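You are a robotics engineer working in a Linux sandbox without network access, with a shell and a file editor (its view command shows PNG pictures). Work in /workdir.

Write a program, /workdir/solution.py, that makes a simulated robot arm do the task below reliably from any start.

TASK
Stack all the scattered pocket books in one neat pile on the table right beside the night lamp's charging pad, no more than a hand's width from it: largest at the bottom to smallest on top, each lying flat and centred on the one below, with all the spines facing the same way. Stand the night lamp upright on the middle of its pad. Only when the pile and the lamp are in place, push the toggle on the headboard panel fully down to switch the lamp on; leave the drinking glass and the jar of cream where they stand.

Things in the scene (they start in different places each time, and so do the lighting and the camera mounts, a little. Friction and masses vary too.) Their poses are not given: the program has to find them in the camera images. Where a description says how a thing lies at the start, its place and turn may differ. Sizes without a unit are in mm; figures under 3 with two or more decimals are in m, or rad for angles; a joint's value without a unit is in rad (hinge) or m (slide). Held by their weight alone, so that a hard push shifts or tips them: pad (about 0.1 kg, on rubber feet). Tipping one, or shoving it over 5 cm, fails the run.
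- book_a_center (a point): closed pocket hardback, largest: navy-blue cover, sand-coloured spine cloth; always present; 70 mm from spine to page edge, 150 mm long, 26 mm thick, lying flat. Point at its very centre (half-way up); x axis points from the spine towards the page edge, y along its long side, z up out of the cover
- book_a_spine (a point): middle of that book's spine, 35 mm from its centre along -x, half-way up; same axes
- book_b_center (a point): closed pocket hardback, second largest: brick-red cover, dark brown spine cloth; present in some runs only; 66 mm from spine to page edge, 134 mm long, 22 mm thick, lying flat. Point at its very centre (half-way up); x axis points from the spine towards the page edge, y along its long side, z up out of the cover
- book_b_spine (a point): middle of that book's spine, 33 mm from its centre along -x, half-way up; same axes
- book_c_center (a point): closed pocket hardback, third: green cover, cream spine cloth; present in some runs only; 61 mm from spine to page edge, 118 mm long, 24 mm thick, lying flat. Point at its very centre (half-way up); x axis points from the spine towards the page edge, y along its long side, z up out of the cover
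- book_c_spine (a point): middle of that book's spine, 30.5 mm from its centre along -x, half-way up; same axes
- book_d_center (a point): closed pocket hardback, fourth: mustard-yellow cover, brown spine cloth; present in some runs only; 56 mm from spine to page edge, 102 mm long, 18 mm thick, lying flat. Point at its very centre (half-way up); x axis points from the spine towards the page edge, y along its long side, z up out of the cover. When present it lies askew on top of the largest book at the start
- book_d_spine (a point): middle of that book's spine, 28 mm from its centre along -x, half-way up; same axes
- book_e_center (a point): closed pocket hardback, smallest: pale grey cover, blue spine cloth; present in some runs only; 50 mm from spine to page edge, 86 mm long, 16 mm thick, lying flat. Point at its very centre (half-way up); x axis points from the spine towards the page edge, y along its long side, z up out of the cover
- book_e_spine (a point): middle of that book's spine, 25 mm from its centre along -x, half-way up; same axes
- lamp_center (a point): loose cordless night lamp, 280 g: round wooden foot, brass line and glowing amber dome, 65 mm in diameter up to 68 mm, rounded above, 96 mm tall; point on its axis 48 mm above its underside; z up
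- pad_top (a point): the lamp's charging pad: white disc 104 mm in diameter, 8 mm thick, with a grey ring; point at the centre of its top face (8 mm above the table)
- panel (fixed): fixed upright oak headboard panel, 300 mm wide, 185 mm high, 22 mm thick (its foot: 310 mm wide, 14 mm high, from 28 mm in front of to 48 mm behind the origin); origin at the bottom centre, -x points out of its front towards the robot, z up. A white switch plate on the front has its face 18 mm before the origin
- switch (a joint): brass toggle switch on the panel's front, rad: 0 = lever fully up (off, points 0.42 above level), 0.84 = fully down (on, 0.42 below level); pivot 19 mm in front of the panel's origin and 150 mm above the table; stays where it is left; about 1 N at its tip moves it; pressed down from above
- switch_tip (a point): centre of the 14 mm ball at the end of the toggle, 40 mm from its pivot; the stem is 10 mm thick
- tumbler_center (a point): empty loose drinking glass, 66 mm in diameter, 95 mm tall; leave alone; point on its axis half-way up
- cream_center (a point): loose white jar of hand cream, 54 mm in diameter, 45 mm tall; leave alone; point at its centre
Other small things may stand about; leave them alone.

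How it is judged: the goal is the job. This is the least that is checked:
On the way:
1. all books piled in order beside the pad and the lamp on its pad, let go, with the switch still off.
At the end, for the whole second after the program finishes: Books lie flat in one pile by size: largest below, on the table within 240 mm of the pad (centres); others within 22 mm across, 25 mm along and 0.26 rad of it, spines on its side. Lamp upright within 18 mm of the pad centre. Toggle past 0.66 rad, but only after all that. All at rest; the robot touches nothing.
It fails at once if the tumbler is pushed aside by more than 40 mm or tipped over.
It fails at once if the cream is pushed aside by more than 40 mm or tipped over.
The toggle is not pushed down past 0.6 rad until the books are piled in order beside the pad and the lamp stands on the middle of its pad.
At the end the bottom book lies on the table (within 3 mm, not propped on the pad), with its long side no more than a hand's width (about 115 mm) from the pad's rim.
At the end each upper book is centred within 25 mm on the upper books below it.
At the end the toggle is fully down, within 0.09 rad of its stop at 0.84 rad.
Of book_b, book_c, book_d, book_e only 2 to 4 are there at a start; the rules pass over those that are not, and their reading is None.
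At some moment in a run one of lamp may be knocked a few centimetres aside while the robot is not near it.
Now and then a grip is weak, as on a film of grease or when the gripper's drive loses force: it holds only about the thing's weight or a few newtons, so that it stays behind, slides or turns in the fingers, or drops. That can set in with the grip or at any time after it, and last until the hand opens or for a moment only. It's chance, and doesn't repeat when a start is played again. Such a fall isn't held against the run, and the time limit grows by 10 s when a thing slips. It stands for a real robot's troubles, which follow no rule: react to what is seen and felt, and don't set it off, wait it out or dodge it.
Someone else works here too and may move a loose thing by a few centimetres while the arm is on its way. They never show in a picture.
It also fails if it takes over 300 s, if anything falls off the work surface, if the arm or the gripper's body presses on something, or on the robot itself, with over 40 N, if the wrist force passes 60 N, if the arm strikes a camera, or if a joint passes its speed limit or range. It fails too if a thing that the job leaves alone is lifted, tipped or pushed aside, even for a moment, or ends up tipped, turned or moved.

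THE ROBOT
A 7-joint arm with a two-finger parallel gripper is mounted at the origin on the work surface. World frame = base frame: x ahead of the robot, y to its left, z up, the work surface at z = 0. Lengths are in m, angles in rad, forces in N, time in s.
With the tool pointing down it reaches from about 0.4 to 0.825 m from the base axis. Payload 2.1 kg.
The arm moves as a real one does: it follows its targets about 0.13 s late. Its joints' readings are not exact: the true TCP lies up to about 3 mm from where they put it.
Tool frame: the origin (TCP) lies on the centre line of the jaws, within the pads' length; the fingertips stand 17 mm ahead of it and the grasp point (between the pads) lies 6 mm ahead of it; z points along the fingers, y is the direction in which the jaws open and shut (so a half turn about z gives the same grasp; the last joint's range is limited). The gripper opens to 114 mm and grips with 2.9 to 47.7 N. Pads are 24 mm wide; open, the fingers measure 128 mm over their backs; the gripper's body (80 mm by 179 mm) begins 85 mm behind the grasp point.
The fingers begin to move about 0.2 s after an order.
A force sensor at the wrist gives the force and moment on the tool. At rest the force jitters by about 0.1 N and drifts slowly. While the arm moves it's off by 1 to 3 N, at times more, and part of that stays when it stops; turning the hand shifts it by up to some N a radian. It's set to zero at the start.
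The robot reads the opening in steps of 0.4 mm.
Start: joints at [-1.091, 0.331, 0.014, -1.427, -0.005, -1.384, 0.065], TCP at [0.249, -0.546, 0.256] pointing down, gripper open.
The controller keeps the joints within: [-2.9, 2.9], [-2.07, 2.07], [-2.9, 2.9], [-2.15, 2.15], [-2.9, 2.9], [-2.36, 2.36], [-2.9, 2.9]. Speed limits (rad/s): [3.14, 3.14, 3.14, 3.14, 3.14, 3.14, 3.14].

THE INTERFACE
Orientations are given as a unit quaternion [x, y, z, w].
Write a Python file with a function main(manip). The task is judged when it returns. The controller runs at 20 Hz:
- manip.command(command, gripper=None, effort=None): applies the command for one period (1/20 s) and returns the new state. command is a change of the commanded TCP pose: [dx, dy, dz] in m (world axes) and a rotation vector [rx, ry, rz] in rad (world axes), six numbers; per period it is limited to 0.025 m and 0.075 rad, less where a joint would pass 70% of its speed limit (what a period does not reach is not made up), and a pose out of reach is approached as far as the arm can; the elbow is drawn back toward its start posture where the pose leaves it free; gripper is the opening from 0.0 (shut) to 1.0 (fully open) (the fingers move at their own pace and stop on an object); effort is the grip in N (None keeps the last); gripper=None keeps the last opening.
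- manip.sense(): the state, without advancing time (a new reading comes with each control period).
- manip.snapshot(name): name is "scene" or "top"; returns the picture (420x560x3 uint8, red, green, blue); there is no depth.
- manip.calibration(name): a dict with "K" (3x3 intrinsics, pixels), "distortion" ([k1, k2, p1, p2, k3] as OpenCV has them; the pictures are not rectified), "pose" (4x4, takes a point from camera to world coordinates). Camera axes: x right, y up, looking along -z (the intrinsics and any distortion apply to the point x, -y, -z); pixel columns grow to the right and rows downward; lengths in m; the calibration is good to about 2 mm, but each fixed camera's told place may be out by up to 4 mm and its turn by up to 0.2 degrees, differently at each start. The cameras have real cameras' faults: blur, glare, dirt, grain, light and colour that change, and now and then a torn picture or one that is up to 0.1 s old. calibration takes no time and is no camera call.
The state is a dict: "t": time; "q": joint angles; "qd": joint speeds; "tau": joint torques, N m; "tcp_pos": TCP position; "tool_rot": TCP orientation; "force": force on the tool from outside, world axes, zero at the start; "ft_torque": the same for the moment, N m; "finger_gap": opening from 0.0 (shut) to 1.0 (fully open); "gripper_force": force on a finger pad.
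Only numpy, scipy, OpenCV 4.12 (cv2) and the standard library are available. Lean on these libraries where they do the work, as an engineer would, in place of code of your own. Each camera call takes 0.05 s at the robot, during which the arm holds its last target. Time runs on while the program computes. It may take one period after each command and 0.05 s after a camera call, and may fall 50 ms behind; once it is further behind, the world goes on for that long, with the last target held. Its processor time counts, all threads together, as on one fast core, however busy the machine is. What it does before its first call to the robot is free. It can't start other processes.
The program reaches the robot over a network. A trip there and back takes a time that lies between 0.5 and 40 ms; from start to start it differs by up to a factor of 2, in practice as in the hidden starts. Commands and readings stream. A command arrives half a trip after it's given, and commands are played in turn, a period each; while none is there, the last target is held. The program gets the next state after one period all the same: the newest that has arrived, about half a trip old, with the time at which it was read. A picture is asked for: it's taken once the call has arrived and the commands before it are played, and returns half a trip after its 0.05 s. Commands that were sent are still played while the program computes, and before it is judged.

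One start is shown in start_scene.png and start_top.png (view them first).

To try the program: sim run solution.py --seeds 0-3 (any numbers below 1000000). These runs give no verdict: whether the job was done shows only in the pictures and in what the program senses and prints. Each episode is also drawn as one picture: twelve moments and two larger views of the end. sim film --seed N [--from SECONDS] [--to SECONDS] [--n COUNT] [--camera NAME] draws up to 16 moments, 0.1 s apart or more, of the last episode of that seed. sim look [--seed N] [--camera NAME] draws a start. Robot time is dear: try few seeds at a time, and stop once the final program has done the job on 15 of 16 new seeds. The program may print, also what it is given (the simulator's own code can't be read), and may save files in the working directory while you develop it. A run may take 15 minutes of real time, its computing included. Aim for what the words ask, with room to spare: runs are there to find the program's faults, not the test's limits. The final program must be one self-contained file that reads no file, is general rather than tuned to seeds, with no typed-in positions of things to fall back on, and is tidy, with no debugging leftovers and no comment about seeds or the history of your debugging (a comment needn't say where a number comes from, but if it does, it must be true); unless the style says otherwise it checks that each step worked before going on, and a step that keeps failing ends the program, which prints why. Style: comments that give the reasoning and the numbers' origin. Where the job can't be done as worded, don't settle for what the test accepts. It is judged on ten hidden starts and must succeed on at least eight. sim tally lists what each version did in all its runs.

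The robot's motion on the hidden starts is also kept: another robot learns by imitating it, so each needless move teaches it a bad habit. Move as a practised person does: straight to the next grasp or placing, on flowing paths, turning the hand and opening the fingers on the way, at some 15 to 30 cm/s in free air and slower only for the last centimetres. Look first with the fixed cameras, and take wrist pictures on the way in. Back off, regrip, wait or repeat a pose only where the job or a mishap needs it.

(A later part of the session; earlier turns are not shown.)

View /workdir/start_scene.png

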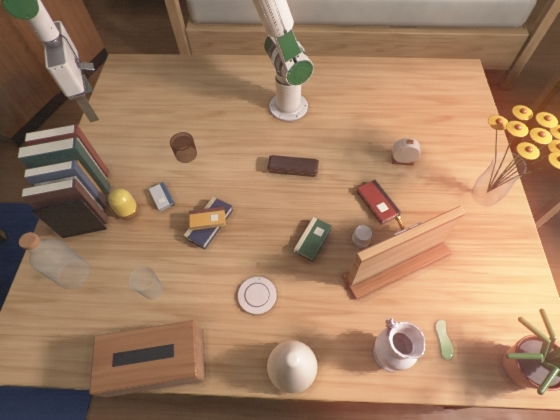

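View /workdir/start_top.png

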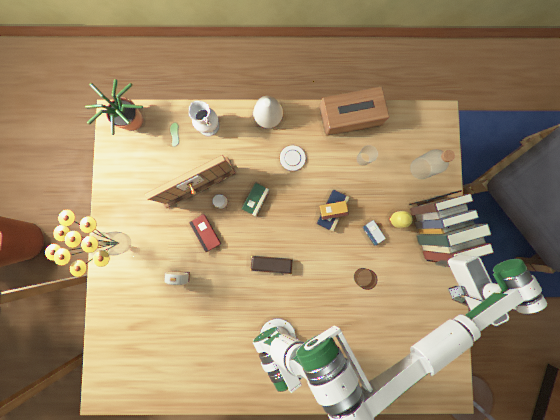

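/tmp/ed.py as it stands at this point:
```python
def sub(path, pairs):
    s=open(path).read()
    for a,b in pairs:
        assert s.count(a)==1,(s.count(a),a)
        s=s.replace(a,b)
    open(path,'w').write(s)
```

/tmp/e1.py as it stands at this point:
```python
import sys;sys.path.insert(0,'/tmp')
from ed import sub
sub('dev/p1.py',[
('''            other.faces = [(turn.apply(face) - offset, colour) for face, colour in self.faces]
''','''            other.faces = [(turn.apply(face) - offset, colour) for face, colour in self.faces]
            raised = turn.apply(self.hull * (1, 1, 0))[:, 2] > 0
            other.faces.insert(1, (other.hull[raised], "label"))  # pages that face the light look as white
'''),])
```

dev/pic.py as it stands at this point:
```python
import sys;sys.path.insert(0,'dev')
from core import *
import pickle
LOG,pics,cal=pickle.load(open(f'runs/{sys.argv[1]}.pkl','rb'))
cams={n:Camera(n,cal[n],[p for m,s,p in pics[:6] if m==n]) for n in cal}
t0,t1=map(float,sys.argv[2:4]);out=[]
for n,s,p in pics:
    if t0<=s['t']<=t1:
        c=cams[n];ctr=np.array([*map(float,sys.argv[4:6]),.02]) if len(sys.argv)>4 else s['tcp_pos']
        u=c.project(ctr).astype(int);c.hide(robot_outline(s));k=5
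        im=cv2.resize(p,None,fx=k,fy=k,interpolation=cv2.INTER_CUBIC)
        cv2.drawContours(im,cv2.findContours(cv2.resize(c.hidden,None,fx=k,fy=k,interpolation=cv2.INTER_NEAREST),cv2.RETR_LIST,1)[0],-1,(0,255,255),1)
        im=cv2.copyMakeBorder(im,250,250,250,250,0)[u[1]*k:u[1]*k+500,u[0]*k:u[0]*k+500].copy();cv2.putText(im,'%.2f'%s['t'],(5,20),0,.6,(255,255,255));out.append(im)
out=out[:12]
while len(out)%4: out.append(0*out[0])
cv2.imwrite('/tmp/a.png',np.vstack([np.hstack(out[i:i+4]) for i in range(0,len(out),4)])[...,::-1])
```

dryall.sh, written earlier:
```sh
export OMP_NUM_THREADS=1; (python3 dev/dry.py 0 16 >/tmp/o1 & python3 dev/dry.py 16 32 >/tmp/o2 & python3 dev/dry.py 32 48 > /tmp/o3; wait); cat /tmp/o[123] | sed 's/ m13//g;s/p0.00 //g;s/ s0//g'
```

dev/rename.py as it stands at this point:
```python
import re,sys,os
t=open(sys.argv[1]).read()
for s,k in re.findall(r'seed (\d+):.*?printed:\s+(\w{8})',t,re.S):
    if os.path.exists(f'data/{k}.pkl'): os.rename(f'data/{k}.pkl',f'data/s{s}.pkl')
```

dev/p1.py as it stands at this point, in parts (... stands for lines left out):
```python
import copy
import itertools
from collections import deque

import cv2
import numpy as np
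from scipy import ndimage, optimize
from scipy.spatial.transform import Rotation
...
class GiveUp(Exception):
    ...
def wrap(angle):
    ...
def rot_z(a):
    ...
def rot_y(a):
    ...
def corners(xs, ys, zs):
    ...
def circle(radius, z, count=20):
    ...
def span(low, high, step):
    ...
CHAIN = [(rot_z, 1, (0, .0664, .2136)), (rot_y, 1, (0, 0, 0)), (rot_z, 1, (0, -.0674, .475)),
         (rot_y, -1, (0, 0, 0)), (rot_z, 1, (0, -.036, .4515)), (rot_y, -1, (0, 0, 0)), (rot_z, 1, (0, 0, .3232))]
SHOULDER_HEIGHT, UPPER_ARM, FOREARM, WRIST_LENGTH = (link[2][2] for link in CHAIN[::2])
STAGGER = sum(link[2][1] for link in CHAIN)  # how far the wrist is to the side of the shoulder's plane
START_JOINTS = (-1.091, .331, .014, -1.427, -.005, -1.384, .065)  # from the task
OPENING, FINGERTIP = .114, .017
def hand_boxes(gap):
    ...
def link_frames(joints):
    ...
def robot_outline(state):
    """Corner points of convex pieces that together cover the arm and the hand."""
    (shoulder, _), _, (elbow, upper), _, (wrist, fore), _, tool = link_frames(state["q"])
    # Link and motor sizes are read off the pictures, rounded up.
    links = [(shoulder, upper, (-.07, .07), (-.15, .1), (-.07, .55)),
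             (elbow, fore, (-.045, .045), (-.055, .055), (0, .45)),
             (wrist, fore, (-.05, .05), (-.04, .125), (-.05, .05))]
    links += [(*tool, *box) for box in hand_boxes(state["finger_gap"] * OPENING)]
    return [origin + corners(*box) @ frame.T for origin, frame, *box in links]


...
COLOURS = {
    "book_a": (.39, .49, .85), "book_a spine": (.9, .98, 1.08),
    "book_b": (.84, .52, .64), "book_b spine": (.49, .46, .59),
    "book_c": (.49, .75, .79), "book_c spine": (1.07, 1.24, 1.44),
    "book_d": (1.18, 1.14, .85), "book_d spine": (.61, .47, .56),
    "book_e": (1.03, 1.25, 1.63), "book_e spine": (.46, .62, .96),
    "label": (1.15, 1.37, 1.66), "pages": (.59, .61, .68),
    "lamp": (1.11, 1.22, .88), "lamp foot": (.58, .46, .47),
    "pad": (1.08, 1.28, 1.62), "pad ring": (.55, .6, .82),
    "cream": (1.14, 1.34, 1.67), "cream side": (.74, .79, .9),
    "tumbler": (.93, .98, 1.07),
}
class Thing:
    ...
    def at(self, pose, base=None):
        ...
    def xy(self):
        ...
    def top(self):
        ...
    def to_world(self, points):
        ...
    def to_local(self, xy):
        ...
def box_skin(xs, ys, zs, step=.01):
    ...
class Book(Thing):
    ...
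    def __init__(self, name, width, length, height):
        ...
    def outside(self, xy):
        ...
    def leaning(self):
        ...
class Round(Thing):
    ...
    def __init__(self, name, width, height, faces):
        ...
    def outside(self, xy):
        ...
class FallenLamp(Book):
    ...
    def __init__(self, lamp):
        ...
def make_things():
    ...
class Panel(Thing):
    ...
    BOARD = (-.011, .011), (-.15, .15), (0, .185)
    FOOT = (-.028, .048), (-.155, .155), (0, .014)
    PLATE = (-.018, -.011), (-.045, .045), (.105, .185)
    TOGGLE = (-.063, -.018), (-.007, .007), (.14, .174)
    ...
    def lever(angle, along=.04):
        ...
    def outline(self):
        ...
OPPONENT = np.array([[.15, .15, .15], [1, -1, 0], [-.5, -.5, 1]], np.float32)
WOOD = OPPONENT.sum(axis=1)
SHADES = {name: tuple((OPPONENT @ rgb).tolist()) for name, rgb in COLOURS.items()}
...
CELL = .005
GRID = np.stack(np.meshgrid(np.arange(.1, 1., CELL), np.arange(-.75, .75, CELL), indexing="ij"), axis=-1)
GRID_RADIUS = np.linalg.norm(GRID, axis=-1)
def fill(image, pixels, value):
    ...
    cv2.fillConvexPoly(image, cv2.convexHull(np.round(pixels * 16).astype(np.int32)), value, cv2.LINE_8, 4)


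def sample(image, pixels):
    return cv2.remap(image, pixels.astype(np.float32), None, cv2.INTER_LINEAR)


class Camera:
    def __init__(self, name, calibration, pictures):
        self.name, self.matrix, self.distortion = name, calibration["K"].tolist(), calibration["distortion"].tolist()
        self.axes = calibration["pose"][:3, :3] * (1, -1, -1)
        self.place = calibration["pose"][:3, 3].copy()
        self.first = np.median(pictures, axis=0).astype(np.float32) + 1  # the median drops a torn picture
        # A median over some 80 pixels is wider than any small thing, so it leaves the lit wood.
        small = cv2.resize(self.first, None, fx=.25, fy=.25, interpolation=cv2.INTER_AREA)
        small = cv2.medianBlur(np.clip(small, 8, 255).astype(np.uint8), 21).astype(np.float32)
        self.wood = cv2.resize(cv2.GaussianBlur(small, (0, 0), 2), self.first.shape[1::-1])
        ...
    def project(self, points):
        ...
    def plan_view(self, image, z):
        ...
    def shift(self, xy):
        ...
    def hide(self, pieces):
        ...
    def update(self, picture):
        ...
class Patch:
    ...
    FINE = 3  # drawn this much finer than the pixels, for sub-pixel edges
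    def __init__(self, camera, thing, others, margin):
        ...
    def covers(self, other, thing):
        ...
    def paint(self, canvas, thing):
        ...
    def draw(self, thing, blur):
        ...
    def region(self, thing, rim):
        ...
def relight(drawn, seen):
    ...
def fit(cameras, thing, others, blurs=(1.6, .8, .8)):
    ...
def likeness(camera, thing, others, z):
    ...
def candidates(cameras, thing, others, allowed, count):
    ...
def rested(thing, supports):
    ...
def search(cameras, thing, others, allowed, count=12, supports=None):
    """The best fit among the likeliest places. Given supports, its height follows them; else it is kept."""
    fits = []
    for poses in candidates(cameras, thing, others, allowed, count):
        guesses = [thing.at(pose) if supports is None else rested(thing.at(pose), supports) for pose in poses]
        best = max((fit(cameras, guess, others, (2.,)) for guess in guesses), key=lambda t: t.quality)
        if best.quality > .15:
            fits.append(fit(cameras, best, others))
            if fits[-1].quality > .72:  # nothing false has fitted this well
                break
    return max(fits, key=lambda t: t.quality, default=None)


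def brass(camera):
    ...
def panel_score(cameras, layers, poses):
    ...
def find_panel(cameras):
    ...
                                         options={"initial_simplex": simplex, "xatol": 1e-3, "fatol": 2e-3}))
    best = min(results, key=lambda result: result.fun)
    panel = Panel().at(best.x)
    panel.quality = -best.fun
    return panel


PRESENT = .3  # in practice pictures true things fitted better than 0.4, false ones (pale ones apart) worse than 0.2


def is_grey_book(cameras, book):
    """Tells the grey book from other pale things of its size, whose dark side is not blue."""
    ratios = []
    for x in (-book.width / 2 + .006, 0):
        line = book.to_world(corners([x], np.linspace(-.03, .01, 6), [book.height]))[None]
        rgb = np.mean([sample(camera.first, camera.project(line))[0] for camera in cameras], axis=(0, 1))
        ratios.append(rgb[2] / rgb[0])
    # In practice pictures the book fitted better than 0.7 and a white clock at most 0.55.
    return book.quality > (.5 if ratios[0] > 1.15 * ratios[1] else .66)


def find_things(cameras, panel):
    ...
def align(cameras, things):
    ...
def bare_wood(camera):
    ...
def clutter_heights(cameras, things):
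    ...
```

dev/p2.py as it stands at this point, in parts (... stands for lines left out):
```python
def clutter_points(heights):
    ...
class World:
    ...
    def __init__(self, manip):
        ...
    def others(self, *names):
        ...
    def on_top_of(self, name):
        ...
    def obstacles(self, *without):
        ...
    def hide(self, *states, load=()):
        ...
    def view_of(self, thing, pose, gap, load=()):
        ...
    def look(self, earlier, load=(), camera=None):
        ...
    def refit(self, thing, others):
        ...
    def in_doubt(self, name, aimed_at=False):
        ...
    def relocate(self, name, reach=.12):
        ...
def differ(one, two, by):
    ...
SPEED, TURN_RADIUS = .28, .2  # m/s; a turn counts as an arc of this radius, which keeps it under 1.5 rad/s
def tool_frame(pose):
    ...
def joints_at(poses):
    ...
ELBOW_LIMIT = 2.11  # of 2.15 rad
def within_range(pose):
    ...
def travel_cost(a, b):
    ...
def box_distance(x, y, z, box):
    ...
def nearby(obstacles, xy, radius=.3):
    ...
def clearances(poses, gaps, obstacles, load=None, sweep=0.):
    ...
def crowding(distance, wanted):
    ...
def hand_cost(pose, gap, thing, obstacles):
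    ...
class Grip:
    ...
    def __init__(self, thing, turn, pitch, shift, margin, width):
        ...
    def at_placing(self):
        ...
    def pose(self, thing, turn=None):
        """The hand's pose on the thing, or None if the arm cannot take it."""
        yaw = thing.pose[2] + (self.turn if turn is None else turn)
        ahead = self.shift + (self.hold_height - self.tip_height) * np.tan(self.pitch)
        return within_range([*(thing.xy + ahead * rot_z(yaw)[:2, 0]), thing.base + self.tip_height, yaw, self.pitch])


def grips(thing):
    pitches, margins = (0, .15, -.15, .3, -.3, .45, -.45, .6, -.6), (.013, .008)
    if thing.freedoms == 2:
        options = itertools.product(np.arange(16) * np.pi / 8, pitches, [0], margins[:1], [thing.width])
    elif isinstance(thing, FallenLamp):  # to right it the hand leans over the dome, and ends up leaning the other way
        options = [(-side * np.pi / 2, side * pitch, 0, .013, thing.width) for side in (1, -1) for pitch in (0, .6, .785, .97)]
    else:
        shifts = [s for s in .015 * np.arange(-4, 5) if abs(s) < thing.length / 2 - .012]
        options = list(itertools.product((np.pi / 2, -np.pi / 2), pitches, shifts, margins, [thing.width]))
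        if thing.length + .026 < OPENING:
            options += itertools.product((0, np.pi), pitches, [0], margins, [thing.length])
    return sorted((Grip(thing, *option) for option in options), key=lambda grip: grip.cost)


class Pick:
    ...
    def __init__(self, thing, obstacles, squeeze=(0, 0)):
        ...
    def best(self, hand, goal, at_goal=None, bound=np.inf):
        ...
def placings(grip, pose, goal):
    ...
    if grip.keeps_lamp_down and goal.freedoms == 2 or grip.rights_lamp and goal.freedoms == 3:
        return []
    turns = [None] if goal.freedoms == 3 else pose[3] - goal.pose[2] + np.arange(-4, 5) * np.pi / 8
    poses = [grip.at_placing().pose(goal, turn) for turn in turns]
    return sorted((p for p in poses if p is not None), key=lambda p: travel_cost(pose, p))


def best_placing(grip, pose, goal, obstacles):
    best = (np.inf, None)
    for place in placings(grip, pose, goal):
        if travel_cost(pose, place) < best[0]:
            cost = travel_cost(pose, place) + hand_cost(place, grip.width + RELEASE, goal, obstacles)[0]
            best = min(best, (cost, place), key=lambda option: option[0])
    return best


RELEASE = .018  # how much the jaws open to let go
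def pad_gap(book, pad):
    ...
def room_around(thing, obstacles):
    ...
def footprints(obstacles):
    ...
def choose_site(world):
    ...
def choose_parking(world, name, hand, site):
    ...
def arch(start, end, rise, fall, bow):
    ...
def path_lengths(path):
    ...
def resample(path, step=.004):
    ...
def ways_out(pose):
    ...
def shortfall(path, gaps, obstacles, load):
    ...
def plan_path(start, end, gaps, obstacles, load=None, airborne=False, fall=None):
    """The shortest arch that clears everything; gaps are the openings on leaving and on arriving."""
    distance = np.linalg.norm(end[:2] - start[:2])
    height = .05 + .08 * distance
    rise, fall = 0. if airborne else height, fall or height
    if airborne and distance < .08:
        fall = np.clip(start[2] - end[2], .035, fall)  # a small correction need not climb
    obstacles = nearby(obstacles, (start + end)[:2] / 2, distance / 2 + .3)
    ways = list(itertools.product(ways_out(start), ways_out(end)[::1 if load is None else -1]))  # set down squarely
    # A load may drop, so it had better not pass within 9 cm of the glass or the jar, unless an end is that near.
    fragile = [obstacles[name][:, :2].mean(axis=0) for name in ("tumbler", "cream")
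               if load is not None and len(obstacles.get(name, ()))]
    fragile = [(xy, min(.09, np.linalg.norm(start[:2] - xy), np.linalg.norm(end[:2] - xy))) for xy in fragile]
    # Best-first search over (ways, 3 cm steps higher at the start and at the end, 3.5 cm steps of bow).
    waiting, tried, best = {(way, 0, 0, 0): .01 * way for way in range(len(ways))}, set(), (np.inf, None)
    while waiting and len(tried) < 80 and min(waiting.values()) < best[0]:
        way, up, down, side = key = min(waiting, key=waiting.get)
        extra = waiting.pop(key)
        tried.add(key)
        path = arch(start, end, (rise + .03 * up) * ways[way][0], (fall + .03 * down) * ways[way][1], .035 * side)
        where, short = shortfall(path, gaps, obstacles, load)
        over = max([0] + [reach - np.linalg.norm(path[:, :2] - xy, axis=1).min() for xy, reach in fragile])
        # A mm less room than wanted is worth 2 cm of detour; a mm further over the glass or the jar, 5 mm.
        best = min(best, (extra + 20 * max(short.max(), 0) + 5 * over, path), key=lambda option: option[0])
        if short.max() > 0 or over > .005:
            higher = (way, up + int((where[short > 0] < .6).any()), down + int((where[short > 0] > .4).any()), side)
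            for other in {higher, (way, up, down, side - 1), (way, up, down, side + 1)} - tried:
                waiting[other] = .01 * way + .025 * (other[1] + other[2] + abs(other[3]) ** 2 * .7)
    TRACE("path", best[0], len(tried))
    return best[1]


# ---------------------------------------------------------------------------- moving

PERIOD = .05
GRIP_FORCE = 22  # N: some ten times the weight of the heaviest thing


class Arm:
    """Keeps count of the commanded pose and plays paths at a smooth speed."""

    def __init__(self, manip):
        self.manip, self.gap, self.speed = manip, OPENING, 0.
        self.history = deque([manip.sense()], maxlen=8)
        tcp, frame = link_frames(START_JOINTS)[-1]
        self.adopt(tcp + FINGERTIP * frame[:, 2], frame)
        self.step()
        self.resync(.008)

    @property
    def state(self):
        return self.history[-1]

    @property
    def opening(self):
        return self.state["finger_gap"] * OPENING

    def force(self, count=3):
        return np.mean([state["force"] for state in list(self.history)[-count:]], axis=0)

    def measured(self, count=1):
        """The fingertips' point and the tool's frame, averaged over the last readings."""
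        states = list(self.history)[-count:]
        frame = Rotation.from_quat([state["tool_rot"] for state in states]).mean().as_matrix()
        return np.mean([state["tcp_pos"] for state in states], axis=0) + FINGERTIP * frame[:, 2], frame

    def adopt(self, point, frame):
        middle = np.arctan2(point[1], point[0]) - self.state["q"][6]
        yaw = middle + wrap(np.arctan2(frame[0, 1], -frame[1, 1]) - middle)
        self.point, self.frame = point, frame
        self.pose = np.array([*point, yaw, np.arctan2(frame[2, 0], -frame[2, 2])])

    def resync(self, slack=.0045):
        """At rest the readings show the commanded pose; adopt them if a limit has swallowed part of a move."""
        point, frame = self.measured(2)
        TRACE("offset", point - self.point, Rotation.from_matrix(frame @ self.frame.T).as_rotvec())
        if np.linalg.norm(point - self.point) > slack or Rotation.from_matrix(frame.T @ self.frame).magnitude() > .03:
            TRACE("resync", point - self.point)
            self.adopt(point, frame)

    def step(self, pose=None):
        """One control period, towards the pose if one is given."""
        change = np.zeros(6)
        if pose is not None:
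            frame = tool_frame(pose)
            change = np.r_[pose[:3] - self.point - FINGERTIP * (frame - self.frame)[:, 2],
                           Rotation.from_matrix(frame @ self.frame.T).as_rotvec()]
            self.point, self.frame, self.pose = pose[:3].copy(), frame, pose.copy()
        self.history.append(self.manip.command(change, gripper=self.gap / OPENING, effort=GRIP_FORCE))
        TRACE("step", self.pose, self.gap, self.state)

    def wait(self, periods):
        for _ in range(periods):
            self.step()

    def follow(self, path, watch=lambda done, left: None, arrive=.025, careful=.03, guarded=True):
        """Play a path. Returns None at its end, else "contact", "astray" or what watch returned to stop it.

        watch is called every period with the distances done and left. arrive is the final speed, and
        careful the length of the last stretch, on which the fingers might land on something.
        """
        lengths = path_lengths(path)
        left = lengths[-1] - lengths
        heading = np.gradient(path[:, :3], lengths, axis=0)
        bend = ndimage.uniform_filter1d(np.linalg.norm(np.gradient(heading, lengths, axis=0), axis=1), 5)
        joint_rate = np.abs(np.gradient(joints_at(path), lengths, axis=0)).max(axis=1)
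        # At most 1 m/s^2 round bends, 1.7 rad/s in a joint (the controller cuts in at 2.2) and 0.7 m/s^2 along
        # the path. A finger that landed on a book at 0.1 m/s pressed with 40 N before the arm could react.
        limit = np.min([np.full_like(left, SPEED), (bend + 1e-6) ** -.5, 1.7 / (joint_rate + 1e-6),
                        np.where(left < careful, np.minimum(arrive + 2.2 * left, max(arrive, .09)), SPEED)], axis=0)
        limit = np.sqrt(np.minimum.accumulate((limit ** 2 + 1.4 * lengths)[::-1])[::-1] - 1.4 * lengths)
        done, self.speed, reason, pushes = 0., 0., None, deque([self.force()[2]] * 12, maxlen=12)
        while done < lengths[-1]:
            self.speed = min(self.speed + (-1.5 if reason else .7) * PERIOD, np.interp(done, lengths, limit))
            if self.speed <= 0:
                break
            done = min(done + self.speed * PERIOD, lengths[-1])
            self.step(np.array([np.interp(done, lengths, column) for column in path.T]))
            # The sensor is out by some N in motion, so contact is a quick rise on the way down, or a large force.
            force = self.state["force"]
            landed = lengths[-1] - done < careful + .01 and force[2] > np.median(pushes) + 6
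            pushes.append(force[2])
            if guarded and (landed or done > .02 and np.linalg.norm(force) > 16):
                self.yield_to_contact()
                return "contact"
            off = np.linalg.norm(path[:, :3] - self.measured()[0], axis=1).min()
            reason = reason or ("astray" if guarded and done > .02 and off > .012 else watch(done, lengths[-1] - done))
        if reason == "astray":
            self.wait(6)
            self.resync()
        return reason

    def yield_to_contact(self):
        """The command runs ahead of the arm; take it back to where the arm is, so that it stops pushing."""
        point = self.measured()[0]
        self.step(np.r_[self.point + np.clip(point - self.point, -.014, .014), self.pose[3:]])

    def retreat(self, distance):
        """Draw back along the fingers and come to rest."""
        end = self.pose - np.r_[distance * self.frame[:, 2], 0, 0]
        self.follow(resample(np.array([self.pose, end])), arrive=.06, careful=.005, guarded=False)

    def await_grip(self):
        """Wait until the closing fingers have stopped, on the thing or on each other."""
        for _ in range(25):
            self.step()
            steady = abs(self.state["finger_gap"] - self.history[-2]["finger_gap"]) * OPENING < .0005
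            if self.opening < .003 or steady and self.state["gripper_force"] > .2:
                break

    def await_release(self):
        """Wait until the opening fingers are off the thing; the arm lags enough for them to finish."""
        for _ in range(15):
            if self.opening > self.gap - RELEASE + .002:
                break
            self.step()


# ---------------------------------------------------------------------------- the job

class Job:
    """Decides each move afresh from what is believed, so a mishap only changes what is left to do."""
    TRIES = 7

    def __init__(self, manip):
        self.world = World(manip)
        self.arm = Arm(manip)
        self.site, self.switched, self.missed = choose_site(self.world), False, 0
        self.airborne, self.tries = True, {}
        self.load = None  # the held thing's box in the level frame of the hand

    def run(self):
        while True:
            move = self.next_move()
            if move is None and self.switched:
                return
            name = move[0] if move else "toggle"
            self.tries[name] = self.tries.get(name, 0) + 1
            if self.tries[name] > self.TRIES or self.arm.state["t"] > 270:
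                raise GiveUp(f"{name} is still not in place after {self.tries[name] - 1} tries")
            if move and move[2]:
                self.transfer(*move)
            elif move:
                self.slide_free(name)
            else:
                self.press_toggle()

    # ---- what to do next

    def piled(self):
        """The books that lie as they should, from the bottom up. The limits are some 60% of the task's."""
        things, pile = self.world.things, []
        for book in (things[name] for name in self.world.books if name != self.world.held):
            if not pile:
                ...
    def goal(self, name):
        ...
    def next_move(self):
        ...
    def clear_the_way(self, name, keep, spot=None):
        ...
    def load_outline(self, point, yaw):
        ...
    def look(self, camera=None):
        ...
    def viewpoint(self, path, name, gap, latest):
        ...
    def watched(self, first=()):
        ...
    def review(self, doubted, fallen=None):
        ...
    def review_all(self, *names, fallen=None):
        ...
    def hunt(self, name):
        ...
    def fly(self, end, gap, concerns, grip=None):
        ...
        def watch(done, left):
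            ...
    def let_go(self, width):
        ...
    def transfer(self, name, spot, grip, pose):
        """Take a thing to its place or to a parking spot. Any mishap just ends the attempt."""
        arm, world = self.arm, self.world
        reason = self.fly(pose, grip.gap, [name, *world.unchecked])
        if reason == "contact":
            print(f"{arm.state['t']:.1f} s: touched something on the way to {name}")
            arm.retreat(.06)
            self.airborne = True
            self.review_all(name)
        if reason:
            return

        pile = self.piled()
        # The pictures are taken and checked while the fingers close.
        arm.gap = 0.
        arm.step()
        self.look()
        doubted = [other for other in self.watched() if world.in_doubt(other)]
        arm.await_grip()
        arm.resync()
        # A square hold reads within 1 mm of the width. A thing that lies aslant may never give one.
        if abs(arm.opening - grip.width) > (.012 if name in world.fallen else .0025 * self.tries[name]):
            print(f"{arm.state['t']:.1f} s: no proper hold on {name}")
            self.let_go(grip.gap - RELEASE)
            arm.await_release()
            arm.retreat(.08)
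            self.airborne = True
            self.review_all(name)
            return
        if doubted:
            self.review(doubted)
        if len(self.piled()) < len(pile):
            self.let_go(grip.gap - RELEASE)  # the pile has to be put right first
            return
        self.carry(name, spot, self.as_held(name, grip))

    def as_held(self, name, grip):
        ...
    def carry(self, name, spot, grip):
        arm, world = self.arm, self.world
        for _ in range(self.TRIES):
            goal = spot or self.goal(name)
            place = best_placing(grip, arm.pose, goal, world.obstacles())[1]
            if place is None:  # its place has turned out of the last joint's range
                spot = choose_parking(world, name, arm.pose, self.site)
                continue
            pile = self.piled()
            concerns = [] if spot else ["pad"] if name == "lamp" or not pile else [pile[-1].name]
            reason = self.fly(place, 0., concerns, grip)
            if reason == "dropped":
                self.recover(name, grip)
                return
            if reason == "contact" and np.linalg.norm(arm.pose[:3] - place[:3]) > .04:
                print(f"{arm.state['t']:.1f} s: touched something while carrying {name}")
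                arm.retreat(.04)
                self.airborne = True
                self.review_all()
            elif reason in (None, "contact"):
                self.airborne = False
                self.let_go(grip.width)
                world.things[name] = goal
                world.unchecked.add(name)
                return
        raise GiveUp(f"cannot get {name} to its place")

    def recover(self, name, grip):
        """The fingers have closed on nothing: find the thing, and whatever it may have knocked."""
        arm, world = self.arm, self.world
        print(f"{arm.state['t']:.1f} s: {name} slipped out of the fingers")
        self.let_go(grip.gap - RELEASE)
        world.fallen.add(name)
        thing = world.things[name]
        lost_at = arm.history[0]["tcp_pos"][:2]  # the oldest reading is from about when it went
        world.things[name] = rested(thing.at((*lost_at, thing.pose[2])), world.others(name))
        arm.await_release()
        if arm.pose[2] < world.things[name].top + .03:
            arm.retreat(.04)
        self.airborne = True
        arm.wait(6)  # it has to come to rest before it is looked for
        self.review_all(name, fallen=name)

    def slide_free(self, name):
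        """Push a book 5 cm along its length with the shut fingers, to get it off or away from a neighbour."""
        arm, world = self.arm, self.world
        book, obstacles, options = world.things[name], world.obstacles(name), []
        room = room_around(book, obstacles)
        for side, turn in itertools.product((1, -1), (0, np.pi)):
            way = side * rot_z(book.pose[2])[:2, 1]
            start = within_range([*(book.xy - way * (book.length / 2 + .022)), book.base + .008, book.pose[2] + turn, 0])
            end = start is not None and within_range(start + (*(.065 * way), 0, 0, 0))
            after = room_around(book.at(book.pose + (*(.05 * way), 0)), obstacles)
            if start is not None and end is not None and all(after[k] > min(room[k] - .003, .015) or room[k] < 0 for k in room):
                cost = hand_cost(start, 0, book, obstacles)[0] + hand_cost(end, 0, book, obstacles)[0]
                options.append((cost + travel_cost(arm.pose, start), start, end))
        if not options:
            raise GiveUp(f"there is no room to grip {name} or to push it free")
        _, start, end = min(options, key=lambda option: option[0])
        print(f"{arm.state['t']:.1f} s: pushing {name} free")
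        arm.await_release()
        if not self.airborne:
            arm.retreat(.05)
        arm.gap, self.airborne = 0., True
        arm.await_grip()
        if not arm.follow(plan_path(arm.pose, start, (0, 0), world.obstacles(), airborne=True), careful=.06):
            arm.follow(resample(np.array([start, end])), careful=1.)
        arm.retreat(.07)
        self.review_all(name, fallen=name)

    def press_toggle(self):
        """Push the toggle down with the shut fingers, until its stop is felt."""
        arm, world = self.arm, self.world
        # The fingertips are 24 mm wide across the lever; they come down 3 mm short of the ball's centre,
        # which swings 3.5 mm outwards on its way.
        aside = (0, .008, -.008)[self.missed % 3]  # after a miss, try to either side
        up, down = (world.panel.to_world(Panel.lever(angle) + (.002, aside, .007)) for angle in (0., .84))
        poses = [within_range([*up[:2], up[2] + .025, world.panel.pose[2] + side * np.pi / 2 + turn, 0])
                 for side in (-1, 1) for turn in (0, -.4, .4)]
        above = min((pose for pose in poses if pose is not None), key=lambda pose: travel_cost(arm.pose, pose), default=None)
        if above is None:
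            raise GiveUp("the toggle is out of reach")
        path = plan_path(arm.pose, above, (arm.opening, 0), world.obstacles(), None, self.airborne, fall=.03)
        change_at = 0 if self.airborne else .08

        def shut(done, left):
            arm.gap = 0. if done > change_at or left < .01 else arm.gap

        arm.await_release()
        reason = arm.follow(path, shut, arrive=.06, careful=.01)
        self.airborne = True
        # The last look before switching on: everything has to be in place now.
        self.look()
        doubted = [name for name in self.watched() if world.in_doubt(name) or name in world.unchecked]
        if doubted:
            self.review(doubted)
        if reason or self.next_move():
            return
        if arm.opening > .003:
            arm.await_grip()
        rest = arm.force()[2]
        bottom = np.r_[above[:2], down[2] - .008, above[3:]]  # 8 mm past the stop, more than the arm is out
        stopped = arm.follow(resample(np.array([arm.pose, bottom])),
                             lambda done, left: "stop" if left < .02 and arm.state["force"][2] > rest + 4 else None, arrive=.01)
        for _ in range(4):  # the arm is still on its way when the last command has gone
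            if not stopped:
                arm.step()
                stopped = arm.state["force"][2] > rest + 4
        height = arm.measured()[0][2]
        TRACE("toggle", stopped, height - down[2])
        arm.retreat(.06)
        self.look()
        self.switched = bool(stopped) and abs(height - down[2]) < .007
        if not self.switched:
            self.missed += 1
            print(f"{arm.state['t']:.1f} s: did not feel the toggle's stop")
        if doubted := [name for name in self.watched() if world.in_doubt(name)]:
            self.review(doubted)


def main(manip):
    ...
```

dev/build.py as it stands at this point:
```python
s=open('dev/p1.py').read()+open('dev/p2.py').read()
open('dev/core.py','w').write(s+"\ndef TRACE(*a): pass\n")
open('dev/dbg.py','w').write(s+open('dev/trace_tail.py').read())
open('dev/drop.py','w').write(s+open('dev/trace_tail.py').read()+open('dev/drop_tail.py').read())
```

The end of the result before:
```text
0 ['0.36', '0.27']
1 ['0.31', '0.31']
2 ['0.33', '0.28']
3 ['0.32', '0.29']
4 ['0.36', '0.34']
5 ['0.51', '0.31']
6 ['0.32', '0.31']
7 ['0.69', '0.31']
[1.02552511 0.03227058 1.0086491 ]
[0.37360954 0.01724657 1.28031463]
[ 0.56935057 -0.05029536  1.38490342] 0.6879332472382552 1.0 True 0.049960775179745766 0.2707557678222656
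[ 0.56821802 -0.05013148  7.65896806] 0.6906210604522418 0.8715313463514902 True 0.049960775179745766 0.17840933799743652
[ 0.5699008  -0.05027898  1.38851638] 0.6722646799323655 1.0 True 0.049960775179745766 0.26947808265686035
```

```bash
cd /workdir; export OMP_NUM_THREADS=1; cat > dev/stat.py <<'EOF'
import sys,pickle
sys.path.insert(0,'dev')
from p1 import *
import p1
for s in range(int(sys.argv[1]),int(sys.argv[2])):
    d=pickle.load(open(f'data/s{s}.pkl','rb'));cams=[Camera(n,d[n+'_cal'],d[n]) for n in('scene','top')]
    panel=find_panel(cams)
    for c in cams: c.hide(robot_outline(d['s'])+panel.outline())
    seen={};o=p1.search
    def sr(c,t,*a,**k):
        r=o(c,t,*a,**k);seen[t.name]=r.quality if r else 0;return r
    p1.search=sr;F=p1.find_things(cams,panel);p1.search=o
    print('T panel',panel.quality)
    for n,q in seen.items(): print('T' if n in F else 'F',n,q)
EOF
mv dev/stat.py dev/qstat.py; (python3 dev/qstat.py 0 16 >/tmp/o1 & python3 dev/qstat.py 16 32 >/tmp/o2 & python3 dev/qstat.py 32 48 > /tmp/o3; wait); python3 - <<'EOF'
import collections
d=collections.defaultdict(list)
for f in '123':
    for l in open('/tmp/o'+f):
        a,b,c=l.split();d[a,b].append(round(float(c),2))
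for k in sorted(d): v=sorted(d[k]);print(k,len(v),v[:4],v[-4:])
EOF
awk 'length>120{print FILENAME":"FNR": "$0}' dev/p1.py dev/p2.py; python3 -m pyflakes dev/core.py; sed -n 1,30p dev/dry.py
```

```text
('F', 'book_b') 10 [0.0, 0.0, 0.0, 0.0] [0.0, 0.0, 0.0, 0.0]
('F', 'book_c') 13 [0.0, 0.0, 0.0, 0.0] [0.14, 0.15, 0.16, 0.19]
('F', 'book_d') 7 [0.0, 0.0, 0.0, 0.0] [0.0, 0.0, 0.0, 0.0]
('F', 'book_e') 8 [0.15, 0.26, 0.27, 0.27] [0.31, 0.42, 0.53, 0.53]
('T', 'book_a') 48 [0.51, 0.56, 0.57, 0.57] [0.86, 0.86, 0.87, 0.87]
('T', 'book_b') 38 [0.68, 0.69, 0.69, 0.7] [0.86, 0.87, 0.88, 0.88]
('T', 'book_c') 35 [0.61, 0.61, 0.63, 0.63] [0.82, 0.82, 0.83, 0.84]
('T', 'book_d') 41 [0.48, 0.49, 0.5, 0.52] [0.63, 0.64, 0.65, 0.69]
('T', 'book_e') 40 [0.72, 0.75, 0.75, 0.78] [0.94, 0.94, 0.94, 0.94]
('T', 'cream') 48 [0.54, 0.64, 0.67, 0.74] [0.91, 0.91, 0.92, 0.92]
('T', 'lamp') 48 [0.41, 0.54, 0.54, 0.54] [0.73, 0.73, 0.74, 0.76]
('T', 'pad') 48 [0.78, 0.79, 0.79, 0.8] [0.95, 0.95, 0.96, 0.96]
('T', 'panel') 48 [0.49, 0.56, 0.56, 0.57] [0.73, 0.73, 0.74, 0.74]
('T', 'tumbler') 48 [0.24, 0.34, 0.42, 0.42] [0.65, 0.66, 0.67, 0.72]
dev/p1.py:160:         for axis, lift in itertools.product(([1 / self.length, 0, 0], [0, 1 / self.width, 0]), (.015, -.015, .03, -.03)):
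dev/p1.py:191:         self.faces = [(face[:, [0, 2, 1]] + (0, -lamp.height / 2, lamp.width / 2), colour) for face, colour in lamp.faces]
dev/p1.py:452:     return thing.at(thing.pose, max([s.top for s in supports if s.height < .03 and s.outside(thing.xy) < 0], default=0.))
dev/p1.py:609:         light, red, blue = cv2.split(cv2.GaussianBlur(cv2.transform(camera.first / bare_wood(camera), OPPONENT), (0, 0), 1.))
dev/p2.py:212:     clouds = [np.vstack([cloud[((cloud > low) & (cloud < high)).all(axis=1)], (9, 9, 9)]) for cloud in obstacles.values()]
dev/p2.py:223:             result[2, i] = np.minimum.reduceat(box_distance(*(rot_z(pose[3]).T.astype(np.float32) @ offsets), load), starts)
dev/p2.py:242:             costs[name] = min(crowding(to_fingers, .02) + crowding(to_body, .025), 9 - 100 * min(to_fingers, to_body, 0))
dev/p2.py:262:         self.cost = 1.5 * abs(pitch) + 40 * abs(shift) + 100 * max(abs(shift) - thing.length / 4, 0) + 150 * (.013 - margin) + (width != thing.width)
dev/p2.py:285:         options = [(-side * np.pi / 2, side * pitch, 0, .013, thing.width) for side in (1, -1) for pitch in (0, .6, .785, .97)]
dev/p2.py:386:     options = [(cost, site.at(site.pose + (0, 0, flip))) for cost, site in list(finalists.values())[:6] for flip in (0, np.pi)]
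dev/p2.py:434:         best = min(best, (cost + pick.best(hand, spot, bound=best[0] - cost + 1e-6)[0], spot), key=lambda option: option[0])
dev/p2.py:789:                 print(f"{self.arm.state['t']:.1f} s: {name} is {1000 * np.linalg.norm(new.xy - old.xy):.0f} mm from where it was expected")
dev/p2.py:792:                 world.things[name] = rested(new, [world.things[low] for low in under]) if under and not new.base else new
dev/p2.py:973:             start = within_range([*(book.xy - way * (book.length / 2 + .022)), book.base + .008, book.pose[2] + turn, 0])
dev/p2.py:976:             if start is not None and end is not None and all(after[k] > min(room[k] - .003, .015) or room[k] < 0 for k in room):
dev/p2.py:1002:         above = min((pose for pose in poses if pose is not None), key=lambda pose: travel_cost(arm.pose, pose), default=None)
dev/p2.py:1026:                              lambda done, left: "stop" if left < .02 and arm.state["force"][2] > rest + 4 else None, arrive=.01)
"""Offline dry run of the planner on saved start pictures: no simulator."""
import sys,pickle,time;sys.path.insert(0,'dev')
import core;from core import *
class M:
    def __init__(s,d): s.d=d;s.i=0
    def snapshot(s,n): s.i+=1;return s.d[n][s.i%3]
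    def calibration(s,n): return s.d[n+'_cal']
    def sense(s): return s.d['s']
    def command(s,*a,**k): return s.d['s']
L=[];core.TRACE=lambda *a:L.append(a)
def dry(seed):
    j=Job(M(pickle.load(open(f'data/s{seed}.pkl','rb'))));w=j.world;out=[];T=[];tot=0
    while len(out)<12:
        t=time.process_time();m=j.next_move()
        if not m:break
        name,spot,grip,pose=m;L.clear()
        p=plan_path(j.arm.pose,pose,(grip.gap,grip.gap),w.obstacles(),None,not out);T.append(time.process_time()-t);a=L[-1]
        cf=clearances([pose],grip.gap,{k:c[c[:,2]>w.things[name].base+.003] for k,c in w.obstacles(name).items()},sweep=.06)[:2,0];names=list(w.obstacles(name))
        j.arm.pose=pose;g=j.as_held(name,grip);goal=spot or j.goal(name);t=time.process_time()
        c,place=best_placing(g,pose,goal,w.obstacles())
        q=plan_path(pose,place,(g.width,)*2,w.obstacles(),j.load);b=L[-1];T.append(time.process_time()-t)
        cp=clearances([place],g.width+RELEASE,{k:c[c[:,2]>goal.base+.003] for k,c in w.obstacles(name).items()},sweep=.06)[:2,0]
        tot+=path_lengths(p)[-1]+path_lengths(q)[-1]
        s=name[-1]+('P' if spot else '')
        if grip.cost: s+='(p%.2f s%d m%d)'%(grip.pitch,grip.shift*1e3,(grip.gap-grip.width)*500+.1)
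        for tag,x in(('',cf),('@',cp)):
            if x.min()<.013: s+='[%s%s %s %d]'%(tag,'FB'[x.min(1).argmin()],names[x.min(0).argmin()],x.min()*1e3)
        for x in(a,b):
            if x[1]>0 or max(x[2:4])>.19: s+='{%.0f %.2f %.2f}'%(x[1]*1e3,x[2],x[3])
        out.append(s);w.held=j.load=None;w.things[name]=goal;j.arm.pose=place
```

```bash
cd /workdir; export OMP_NUM_THREADS=1; cat > /tmp/e1.py <<'EOF'
import sys;sys.path.insert(0,'/tmp')
from ed import sub
sub('dev/p1.py',[
('''import copy
''','''"""Pile the books beside the charging pad, stand the lamp on the pad, then push the toggle down.

Seeing: each thing is drawn from its known size and colours and fitted to the pictures of both cameras.
Planning: grips and arched paths are chosen by their time plus a penalty for passing close to anything.
Acting: every move is decided afresh from what is believed to be where. That belief is checked against
pictures taken on the way in and while the fingers close, so a slip or a moved thing only changes what
is left to do, and a run without mishaps is one flowing move from each grip or placing to the next.

Lengths are in m, angles in rad, forces in N. A margin or weight with no stated origin is a judgement.
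"""
import copy
'''),
('''        for axis, lift in itertools.product(([1 / self.length, 0, 0], [0, 1 / self.width, 0]), (.015, -.015, .03, -.03)):
''','''        axes = (1 / self.length, 0, 0), (0, 1 / self.width, 0)
        for axis, lift in itertools.product(axes, (.015, -.015, .03, -.03)):
'''),
('''        self.faces = [(face[:, [0, 2, 1]] + (0, -lamp.height / 2, lamp.width / 2), colour) for face, colour in lamp.faces]
''','''        middle = (0, -lamp.height / 2, lamp.width / 2)
        self.faces = [(face[:, [0, 2, 1]] + middle, colour) for face, colour in lamp.faces]
'''),
('''    return thing.at(thing.pose, max([s.top for s in supports if s.height < .03 and s.outside(thing.xy) < 0], default=0.))
''','''    tops = [low.top for low in supports if low.height < .03 and low.outside(thing.xy) < 0]
    return thing.at(thing.pose, max(tops, default=0.))
'''),
('''        light, red, blue = cv2.split(cv2.GaussianBlur(cv2.transform(camera.first / bare_wood(camera), OPPONENT), (0, 0), 1.))
''','''        colour = cv2.transform(camera.first / bare_wood(camera), OPPONENT)
        light, red, blue = cv2.split(cv2.GaussianBlur(colour, (0, 0), 1.))
'''),
('''  # nothing false has fitted this well''','''  # far better than anything false fitted in practice pictures'''),
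('''PRESENT = .3  # in practice pictures true things fitted better than 0.4, false ones (pale ones apart) worse than 0.2
''','''# In practice pictures things other than the glass fitted better than 0.4, and absent coloured books worse than 0.2.
PRESENT = .3
'''),
('''    # In practice pictures the book fitted better than 0.7 and a white clock at most 0.55.''',
'''    # In practice pictures the book fitted better than 0.7, and other pale things worse than 0.55.'''),
('''    # Link and motor sizes are read off the pictures, rounded up.''','''    # The links' sizes are read off the pictures, rounded up.'''),
('''class Camera:
''','''class Camera:
    """A fixed camera: its lens, its latest picture as colours relative to the wood, and what is hidden in it."""

'''),
])
sub('dev/p2.py',[
('''    clouds = [np.vstack([cloud[((cloud > low) & (cloud < high)).all(axis=1)], (9, 9, 9)]) for cloud in obstacles.values()]
''','''    clouds = [np.vstack([cloud[((cloud > low) & (cloud < high)).all(axis=1)], (9, 9, 9)])  # none may be empty
              for cloud in obstacles.values()]
'''),
('''            result[2, i] = np.minimum.reduceat(box_distance(*(rot_z(pose[3]).T.astype(np.float32) @ offsets), load), starts)
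''','''            x, y, z = rot_z(pose[3]).T.astype(np.float32) @ offsets
            result[2, i] = np.minimum.reduceat(box_distance(x, y, z, load), starts)
'''),
('''            costs[name] = min(crowding(to_fingers, .02) + crowding(to_body, .025), 9 - 100 * min(to_fingers, to_body, 0))
''','''            depth = -min(to_fingers, to_body, 0)
            costs[name] = min(crowding(to_fingers, .02) + crowding(to_body, .025), 9 + 100 * depth)
'''),
('''        self.cost = 1.5 * abs(pitch) + 40 * abs(shift) + 100 * max(abs(shift) - thing.length / 4, 0) + 150 * (.013 - margin) + (width != thing.width)
''','''        # Best is an upright hand, wide open, across the thing's middle, where its weight cannot twist it.
        self.cost = (1.5 * abs(pitch) + 40 * abs(shift) + 100 * max(abs(shift) - thing.length / 4, 0)
                     + 150 * (.013 - margin) + (width != thing.width))
'''),
('''        options = [(-side * np.pi / 2, side * pitch, 0, .013, thing.width) for side in (1, -1) for pitch in (0, .6, .785, .97)]
''','''        options = [(-side * np.pi / 2, side * pitch, 0, .013, thing.width)
                   for side in (1, -1) for pitch in (0, .6, .785, .97)]
'''),
('''def grips(thing):
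''','''def grips(thing):
    """All the ways to hold a thing, the best first."""
'''),
('''def best_placing(grip, pose, goal, obstacles):
''','''def best_placing(grip, pose, goal, obstacles):
    """(Cost, hand pose) of the best of those placings; the pose is None if there is none."""
'''),
('''    options = [(cost, site.at(site.pose + (0, 0, flip))) for cost, site in list(finalists.values())[:6] for flip in (0, np.pi)]
''','''    options = [(cost, site.at(site.pose + (0, 0, flip)))
               for cost, site in list(finalists.values())[:6] for flip in (0, np.pi)]
'''),
('''        best = min(best, (cost + pick.best(hand, spot, bound=best[0] - cost + 1e-6)[0], spot), key=lambda option: option[0])
''','''        cost += pick.best(hand, spot, bound=best[0] - cost + 1e-6)[0]
        best = min(best, (cost, spot), key=lambda option: option[0])
'''),
('''                print(f"{self.arm.state['t']:.1f} s: {name} is {1000 * np.linalg.norm(new.xy - old.xy):.0f} mm from where it was expected")
''','''                self.report(f"{name} is {1000 * np.linalg.norm(new.xy - old.xy):.0f} mm from where it was expected")
'''),
('''                world.things[name] = rested(new, [world.things[low] for low in under]) if under and not new.base else new
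''','''                if not new.base:
                    world.things[name] = rested(new, [world.things[low] for low in under])
'''),
('''            start = within_range([*(book.xy - way * (book.length / 2 + .022)), book.base + .008, book.pose[2] + turn, 0])
            end = start is not None and within_range(start + (*(.065 * way), 0, 0, 0))
''','''            behind = book.xy - way * (book.length / 2 + .022)  # the fingers' half width and 1 cm
            start, end = (within_range([*(behind + d * way), book.base + .008, book.pose[2] + turn, 0]) for d in (0, .065))
'''),
('''            if start is not None and end is not None and all(after[k] > min(room[k] - .003, .015) or room[k] < 0 for k in room):
''','''            harmless = all(after[k] > min(room[k] - .003, .015) or room[k] < 0 for k in room)
            if harmless and start is not None and end is not None:
'''),
('''        above = min((pose for pose in poses if pose is not None), key=lambda pose: travel_cost(arm.pose, pose), default=None)
''','''        above = min((p for p in poses if p is not None), key=lambda p: travel_cost(arm.pose, p), default=None)
'''),
('''        stopped = arm.follow(resample(np.array([arm.pose, bottom])),
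                             lambda done, left: "stop" if left < .02 and arm.state["force"][2] > rest + 4 else None, arrive=.01)
''','''
        def at_stop(done, left):  # the toggle itself moves with about 1 N
            return left < .02 and arm.state["force"][2] > rest + 4

        stopped = arm.follow(resample(np.array([arm.pose, bottom])), at_stop, arrive=.01)
'''),
('''                stopped = arm.state["force"][2] > rest + 4
''','''                stopped = at_stop(0, 0)
'''),
('''            print(f"{arm.state['t']:.1f} s: touched something on the way to {name}")''','''            self.report(f"touched something on the way to {name}")'''),
('''            print(f"{arm.state['t']:.1f} s: no proper hold on {name}")''','''            self.report(f"no proper hold on {name}")'''),
('''                print(f"{arm.state['t']:.1f} s: touched something while carrying {name}")''','''                self.report(f"touched something while carrying {name}")'''),
('''        print(f"{arm.state['t']:.1f} s: {name} slipped out of the fingers")''','''        self.report(f"{name} slipped out of the fingers")'''),
('''        print(f"{arm.state['t']:.1f} s: pushing {name} free")''','''        self.report(f"pushing {name} free")'''),
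('''            print(f"{arm.state['t']:.1f} s: did not feel the toggle's stop")''','''            self.report("did not feel the toggle's stop")'''),
('''    # ---- what to do next
''','''    def report(self, mishap):
        print(f"{self.arm.state['t']:.1f} s: {mishap}")

    # ---- what to do next
'''),
('''        self.airborne, self.tries = True, {}
''','''        self.airborne, self.tries = True, {}  # airborne: the hand is clear, so a path need not begin by rising
'''),
('''        # the path. A finger that landed on a book at 0.1 m/s pressed with 40 N before the arm could react.''',
'''        # the path. In practice a finger that met a book at 0.1 m/s pressed with about 40 N of the 60 allowed.'''),
('''GRIP_FORCE = 22  # N: some ten times the weight of the heaviest thing''','''GRIP_FORCE = 22  # N: eight times the lamp's weight, and under half of what the gripper can do'''),
('''        # A square hold reads within 1 mm of the width. A thing that lies aslant may never give one.''',
'''        # A square hold reads the thing's width. A thing that lies aslant may never give one.'''),
])
EOF
python3 /tmp/e1.py
cat > dev/build.py <<'EOF'
import re
s=open('dev/p1.py').read()+open('dev/p2.py').read()
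open('dev/core.py','w').write(s+"\ndef TRACE(*a): pass\n")
open('dev/dbg.py','w').write(s+open('dev/trace_tail.py').read())
open('dev/drop.py','w').write(s+open('dev/trace_tail.py').read()+open('dev/drop_tail.py').read())
open('solution.py','w').write(re.sub(r'(?m)^ *TRACE\(.*\n','',s))
EOF
python3 dev/build.py; awk 'length>120{print FILENAME":"FNR": "$0}' solution.py; grep -c TRACE solution.py; python3 -c "import solution"; sed -i 's/if x\[1\]>0 or max.*/pass/' dev/dry.py; bash dev/dryall.sh | grep -E "GIVE|Err|\[" | head -30; grep -n path dev/an.py
```

```text
solution.py:1647:             start, end = (within_range([*(behind + d * way), book.base + .008, book.pose[2] + turn, 0]) for d in (0, .065))
0
0 dP b(s15)[F book_d 9] c(p-0.15) d e p gap 53 L 5.6 t 0.22 0.12
11 dP a b(p-0.30)[F book_e 12] c(s-15)[F clutter 12] d e p gap 45 L 6.6 t 0.12 0.33
14 dP(p-0.15) a(p0.30) b(p-0.60 s45 m8)[F lamp 12] d p gap 45 L 4.8 t 0.22 1.51
21 dP a[F book_b 12] b(p0.15) c d e p gap 30 L 6.3 t 0.10 0.13
```

```bash
cd /workdir; export OMP_NUM_THREADS=1; cat > /tmp/e1.py <<'EOF'
import sys;sys.path.insert(0,'/tmp')
from ed import sub
sub('dev/p2.py',[('''            start, end = (within_range([*(behind + d * way), book.base + .008, book.pose[2] + turn, 0]) for d in (0, .065))
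''','''            start, end = (within_range([*(behind + push * way), book.base + .008, book.pose[2] + turn, 0])
                          for push in (0, .065))
''')])
EOF
python3 /tmp/e1.py; python3 dev/build.py; sim run dev/dbg.py --seeds 100-103
```

```text
seed 100: ran (37.34 s, 3.32 s of it while the program computed)
  peaks (forces smoothed over 0.04 s; joint_speed as a share of its limit): {'wrist_N': 5.72, 'joint_speed': 0.39}; upsets: ['lamp knocked at 20.6 s']
  printed:
    21.6 s: lamp is 25 mm from where it was expected
    gave up: cannot find pad any more
    KEY 176dcb28
seed 101: ran (32.27 s, 1.57 s of it while the program computed)
  peaks (forces smoothed over 0.04 s; joint_speed as a share of its limit): {'wrist_N': 7.86, 'joint_speed': 0.48}
  printed:
    done: books piled, lamp on its pad, switch on
    KEY 16c68bf4
seed 102: ran (49.99 s, 2.3 s of it while the program computed)
  peaks (forces smoothed over 0.04 s; joint_speed as a share of its limit): {'wrist_N': 7.72, 'joint_speed': 0.43}; upsets: ['pad was moved 26 mm at 6.2 s']
  printed:
    10.0 s: pad is 26 mm from where it was expected
    done: books piled, lamp on its pad, switch on
    KEY 165d2668
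seed 103: ran (36.86 s, 2.33 s of it while the program computed)
  peaks (forces smoothed over 0.04 s; joint_speed as a share of its limit): {'wrist_N': 7.97, 'joint_speed': 0.41}; upsets: ['pad was moved 18 mm at 4.7 s']
  printed:
    6.2 s: pad is 18 mm from where it was expected
    done: books piled, lamp on its pad, switch on
    KEY 1715a79a
seed 100 drawn, picture: /workdir/pics/film_67_100.png
seed 101 drawn, picture: /workdir/pics/film_67_101.png
seed 102 drawn, picture: /workdir/pics/film_67_102.png
seed 103 drawn, picture: /workdir/pics/film_67_103.png
4 run
```

```bash
cd /workdir; export OMP_NUM_THREADS=1; python3 dev/an.py 176dcb28 19 40 | grep -v "offset\|path"; python3 dev/pic.py 176dcb28 27 40
```

View /workdir/pics/film_67_100.png

```text
19.69 flown [None]
19.79 plan lamp 2.1 {'pitch': 0.0, 'shift': 0.0, 'gap': 0.091} (np.float64(0.0), 'tumbler')
21.57 doubt lamp 1 d [20.   2.2  0. ] z 0.000 q 0.34 sh 0.93
21.93 relocate lamp 2 d [ 24.4  -5.2 121.4] z 0.000 q 0.64 sh 0.94
21.93 flown ['doubt']
21.93 plan lamp 4.2 {'pitch': -0.6, 'shift': 0.0, 'gap': 0.091} (np.float64(0.9697732249838059), 'clutter')
22.87 doubt lamp 1 d [ 1.1 -0.   2.1] z 0.000 q 0.62 sh 0.87
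22.87 doubt book_e 1 d [ 0.5 -1.4 -0.6] z 0.048 q 0.94 sh 1.00
23.92 flown [None]
24.12 doubt pad 2 d [ 0.4 -0.1  0. ] z 0.000 q 0.91 sh 1.00
24.12 doubt book_e 2 d [ 0.3 -1.6 -0.2] z 0.048 q 0.93 sh 1.00
24.12 doubt cream 2 d [ 0.5 -0.2  0. ] z 0.000 q 0.91 sh 1.00
24.12 doubt lamp 2 d [3.4 1.1 1.7] z 0.000 q 0.52 sh 0.99
24.18 doubt tumbler 2 d [1.2 0.1 0. ] z 0.000 q 0.60 sh 1.00
27.23 doubt pad 1 d [-1.4 -0.3  0. ] z 0.000 q 0.93 sh 0.45
27.23 doubt book_e 1 d [0. 0. 0.] z 0.048 q 0.00 sh 0.00
28.23 flown [None]
31.14 doubt pad 2 d [-0.4  0.1  0. ] z 0.000 q 0.12 sh 0.36
31.14 doubt book_e 2 d [-0.2  0.1 -0.1] z 0.048 q 0.93 sh 1.00
31.19 doubt cream 2 d [-0.1  0.   0. ] z 0.000 q 0.91 sh 1.00
31.19 doubt lamp 2 d [9.6 5.1 0. ] z 0.008 q 0.32 sh 1.00
31.19 doubt tumbler 2 d [ 0.1 -0.1  0. ] z 0.000 q 0.59 sh 1.00
31.40 relocate pad 2 d [-0.8  0.2  0. ] z 0.000 q 0.13 sh 0.36
31.55 relocate pad 2 d [-0.8  0.2  0. ] z 0.000 q 0.13 sh 0.36
32.81 relocate pad 2 d [ 0.  -0.5  0. ] z 0.000 q 0.11 sh 0.36
35.87 relocate pad 2 d [-0.5  0.8  0. ] z 0.000 q 0.12 sh 0.36
```

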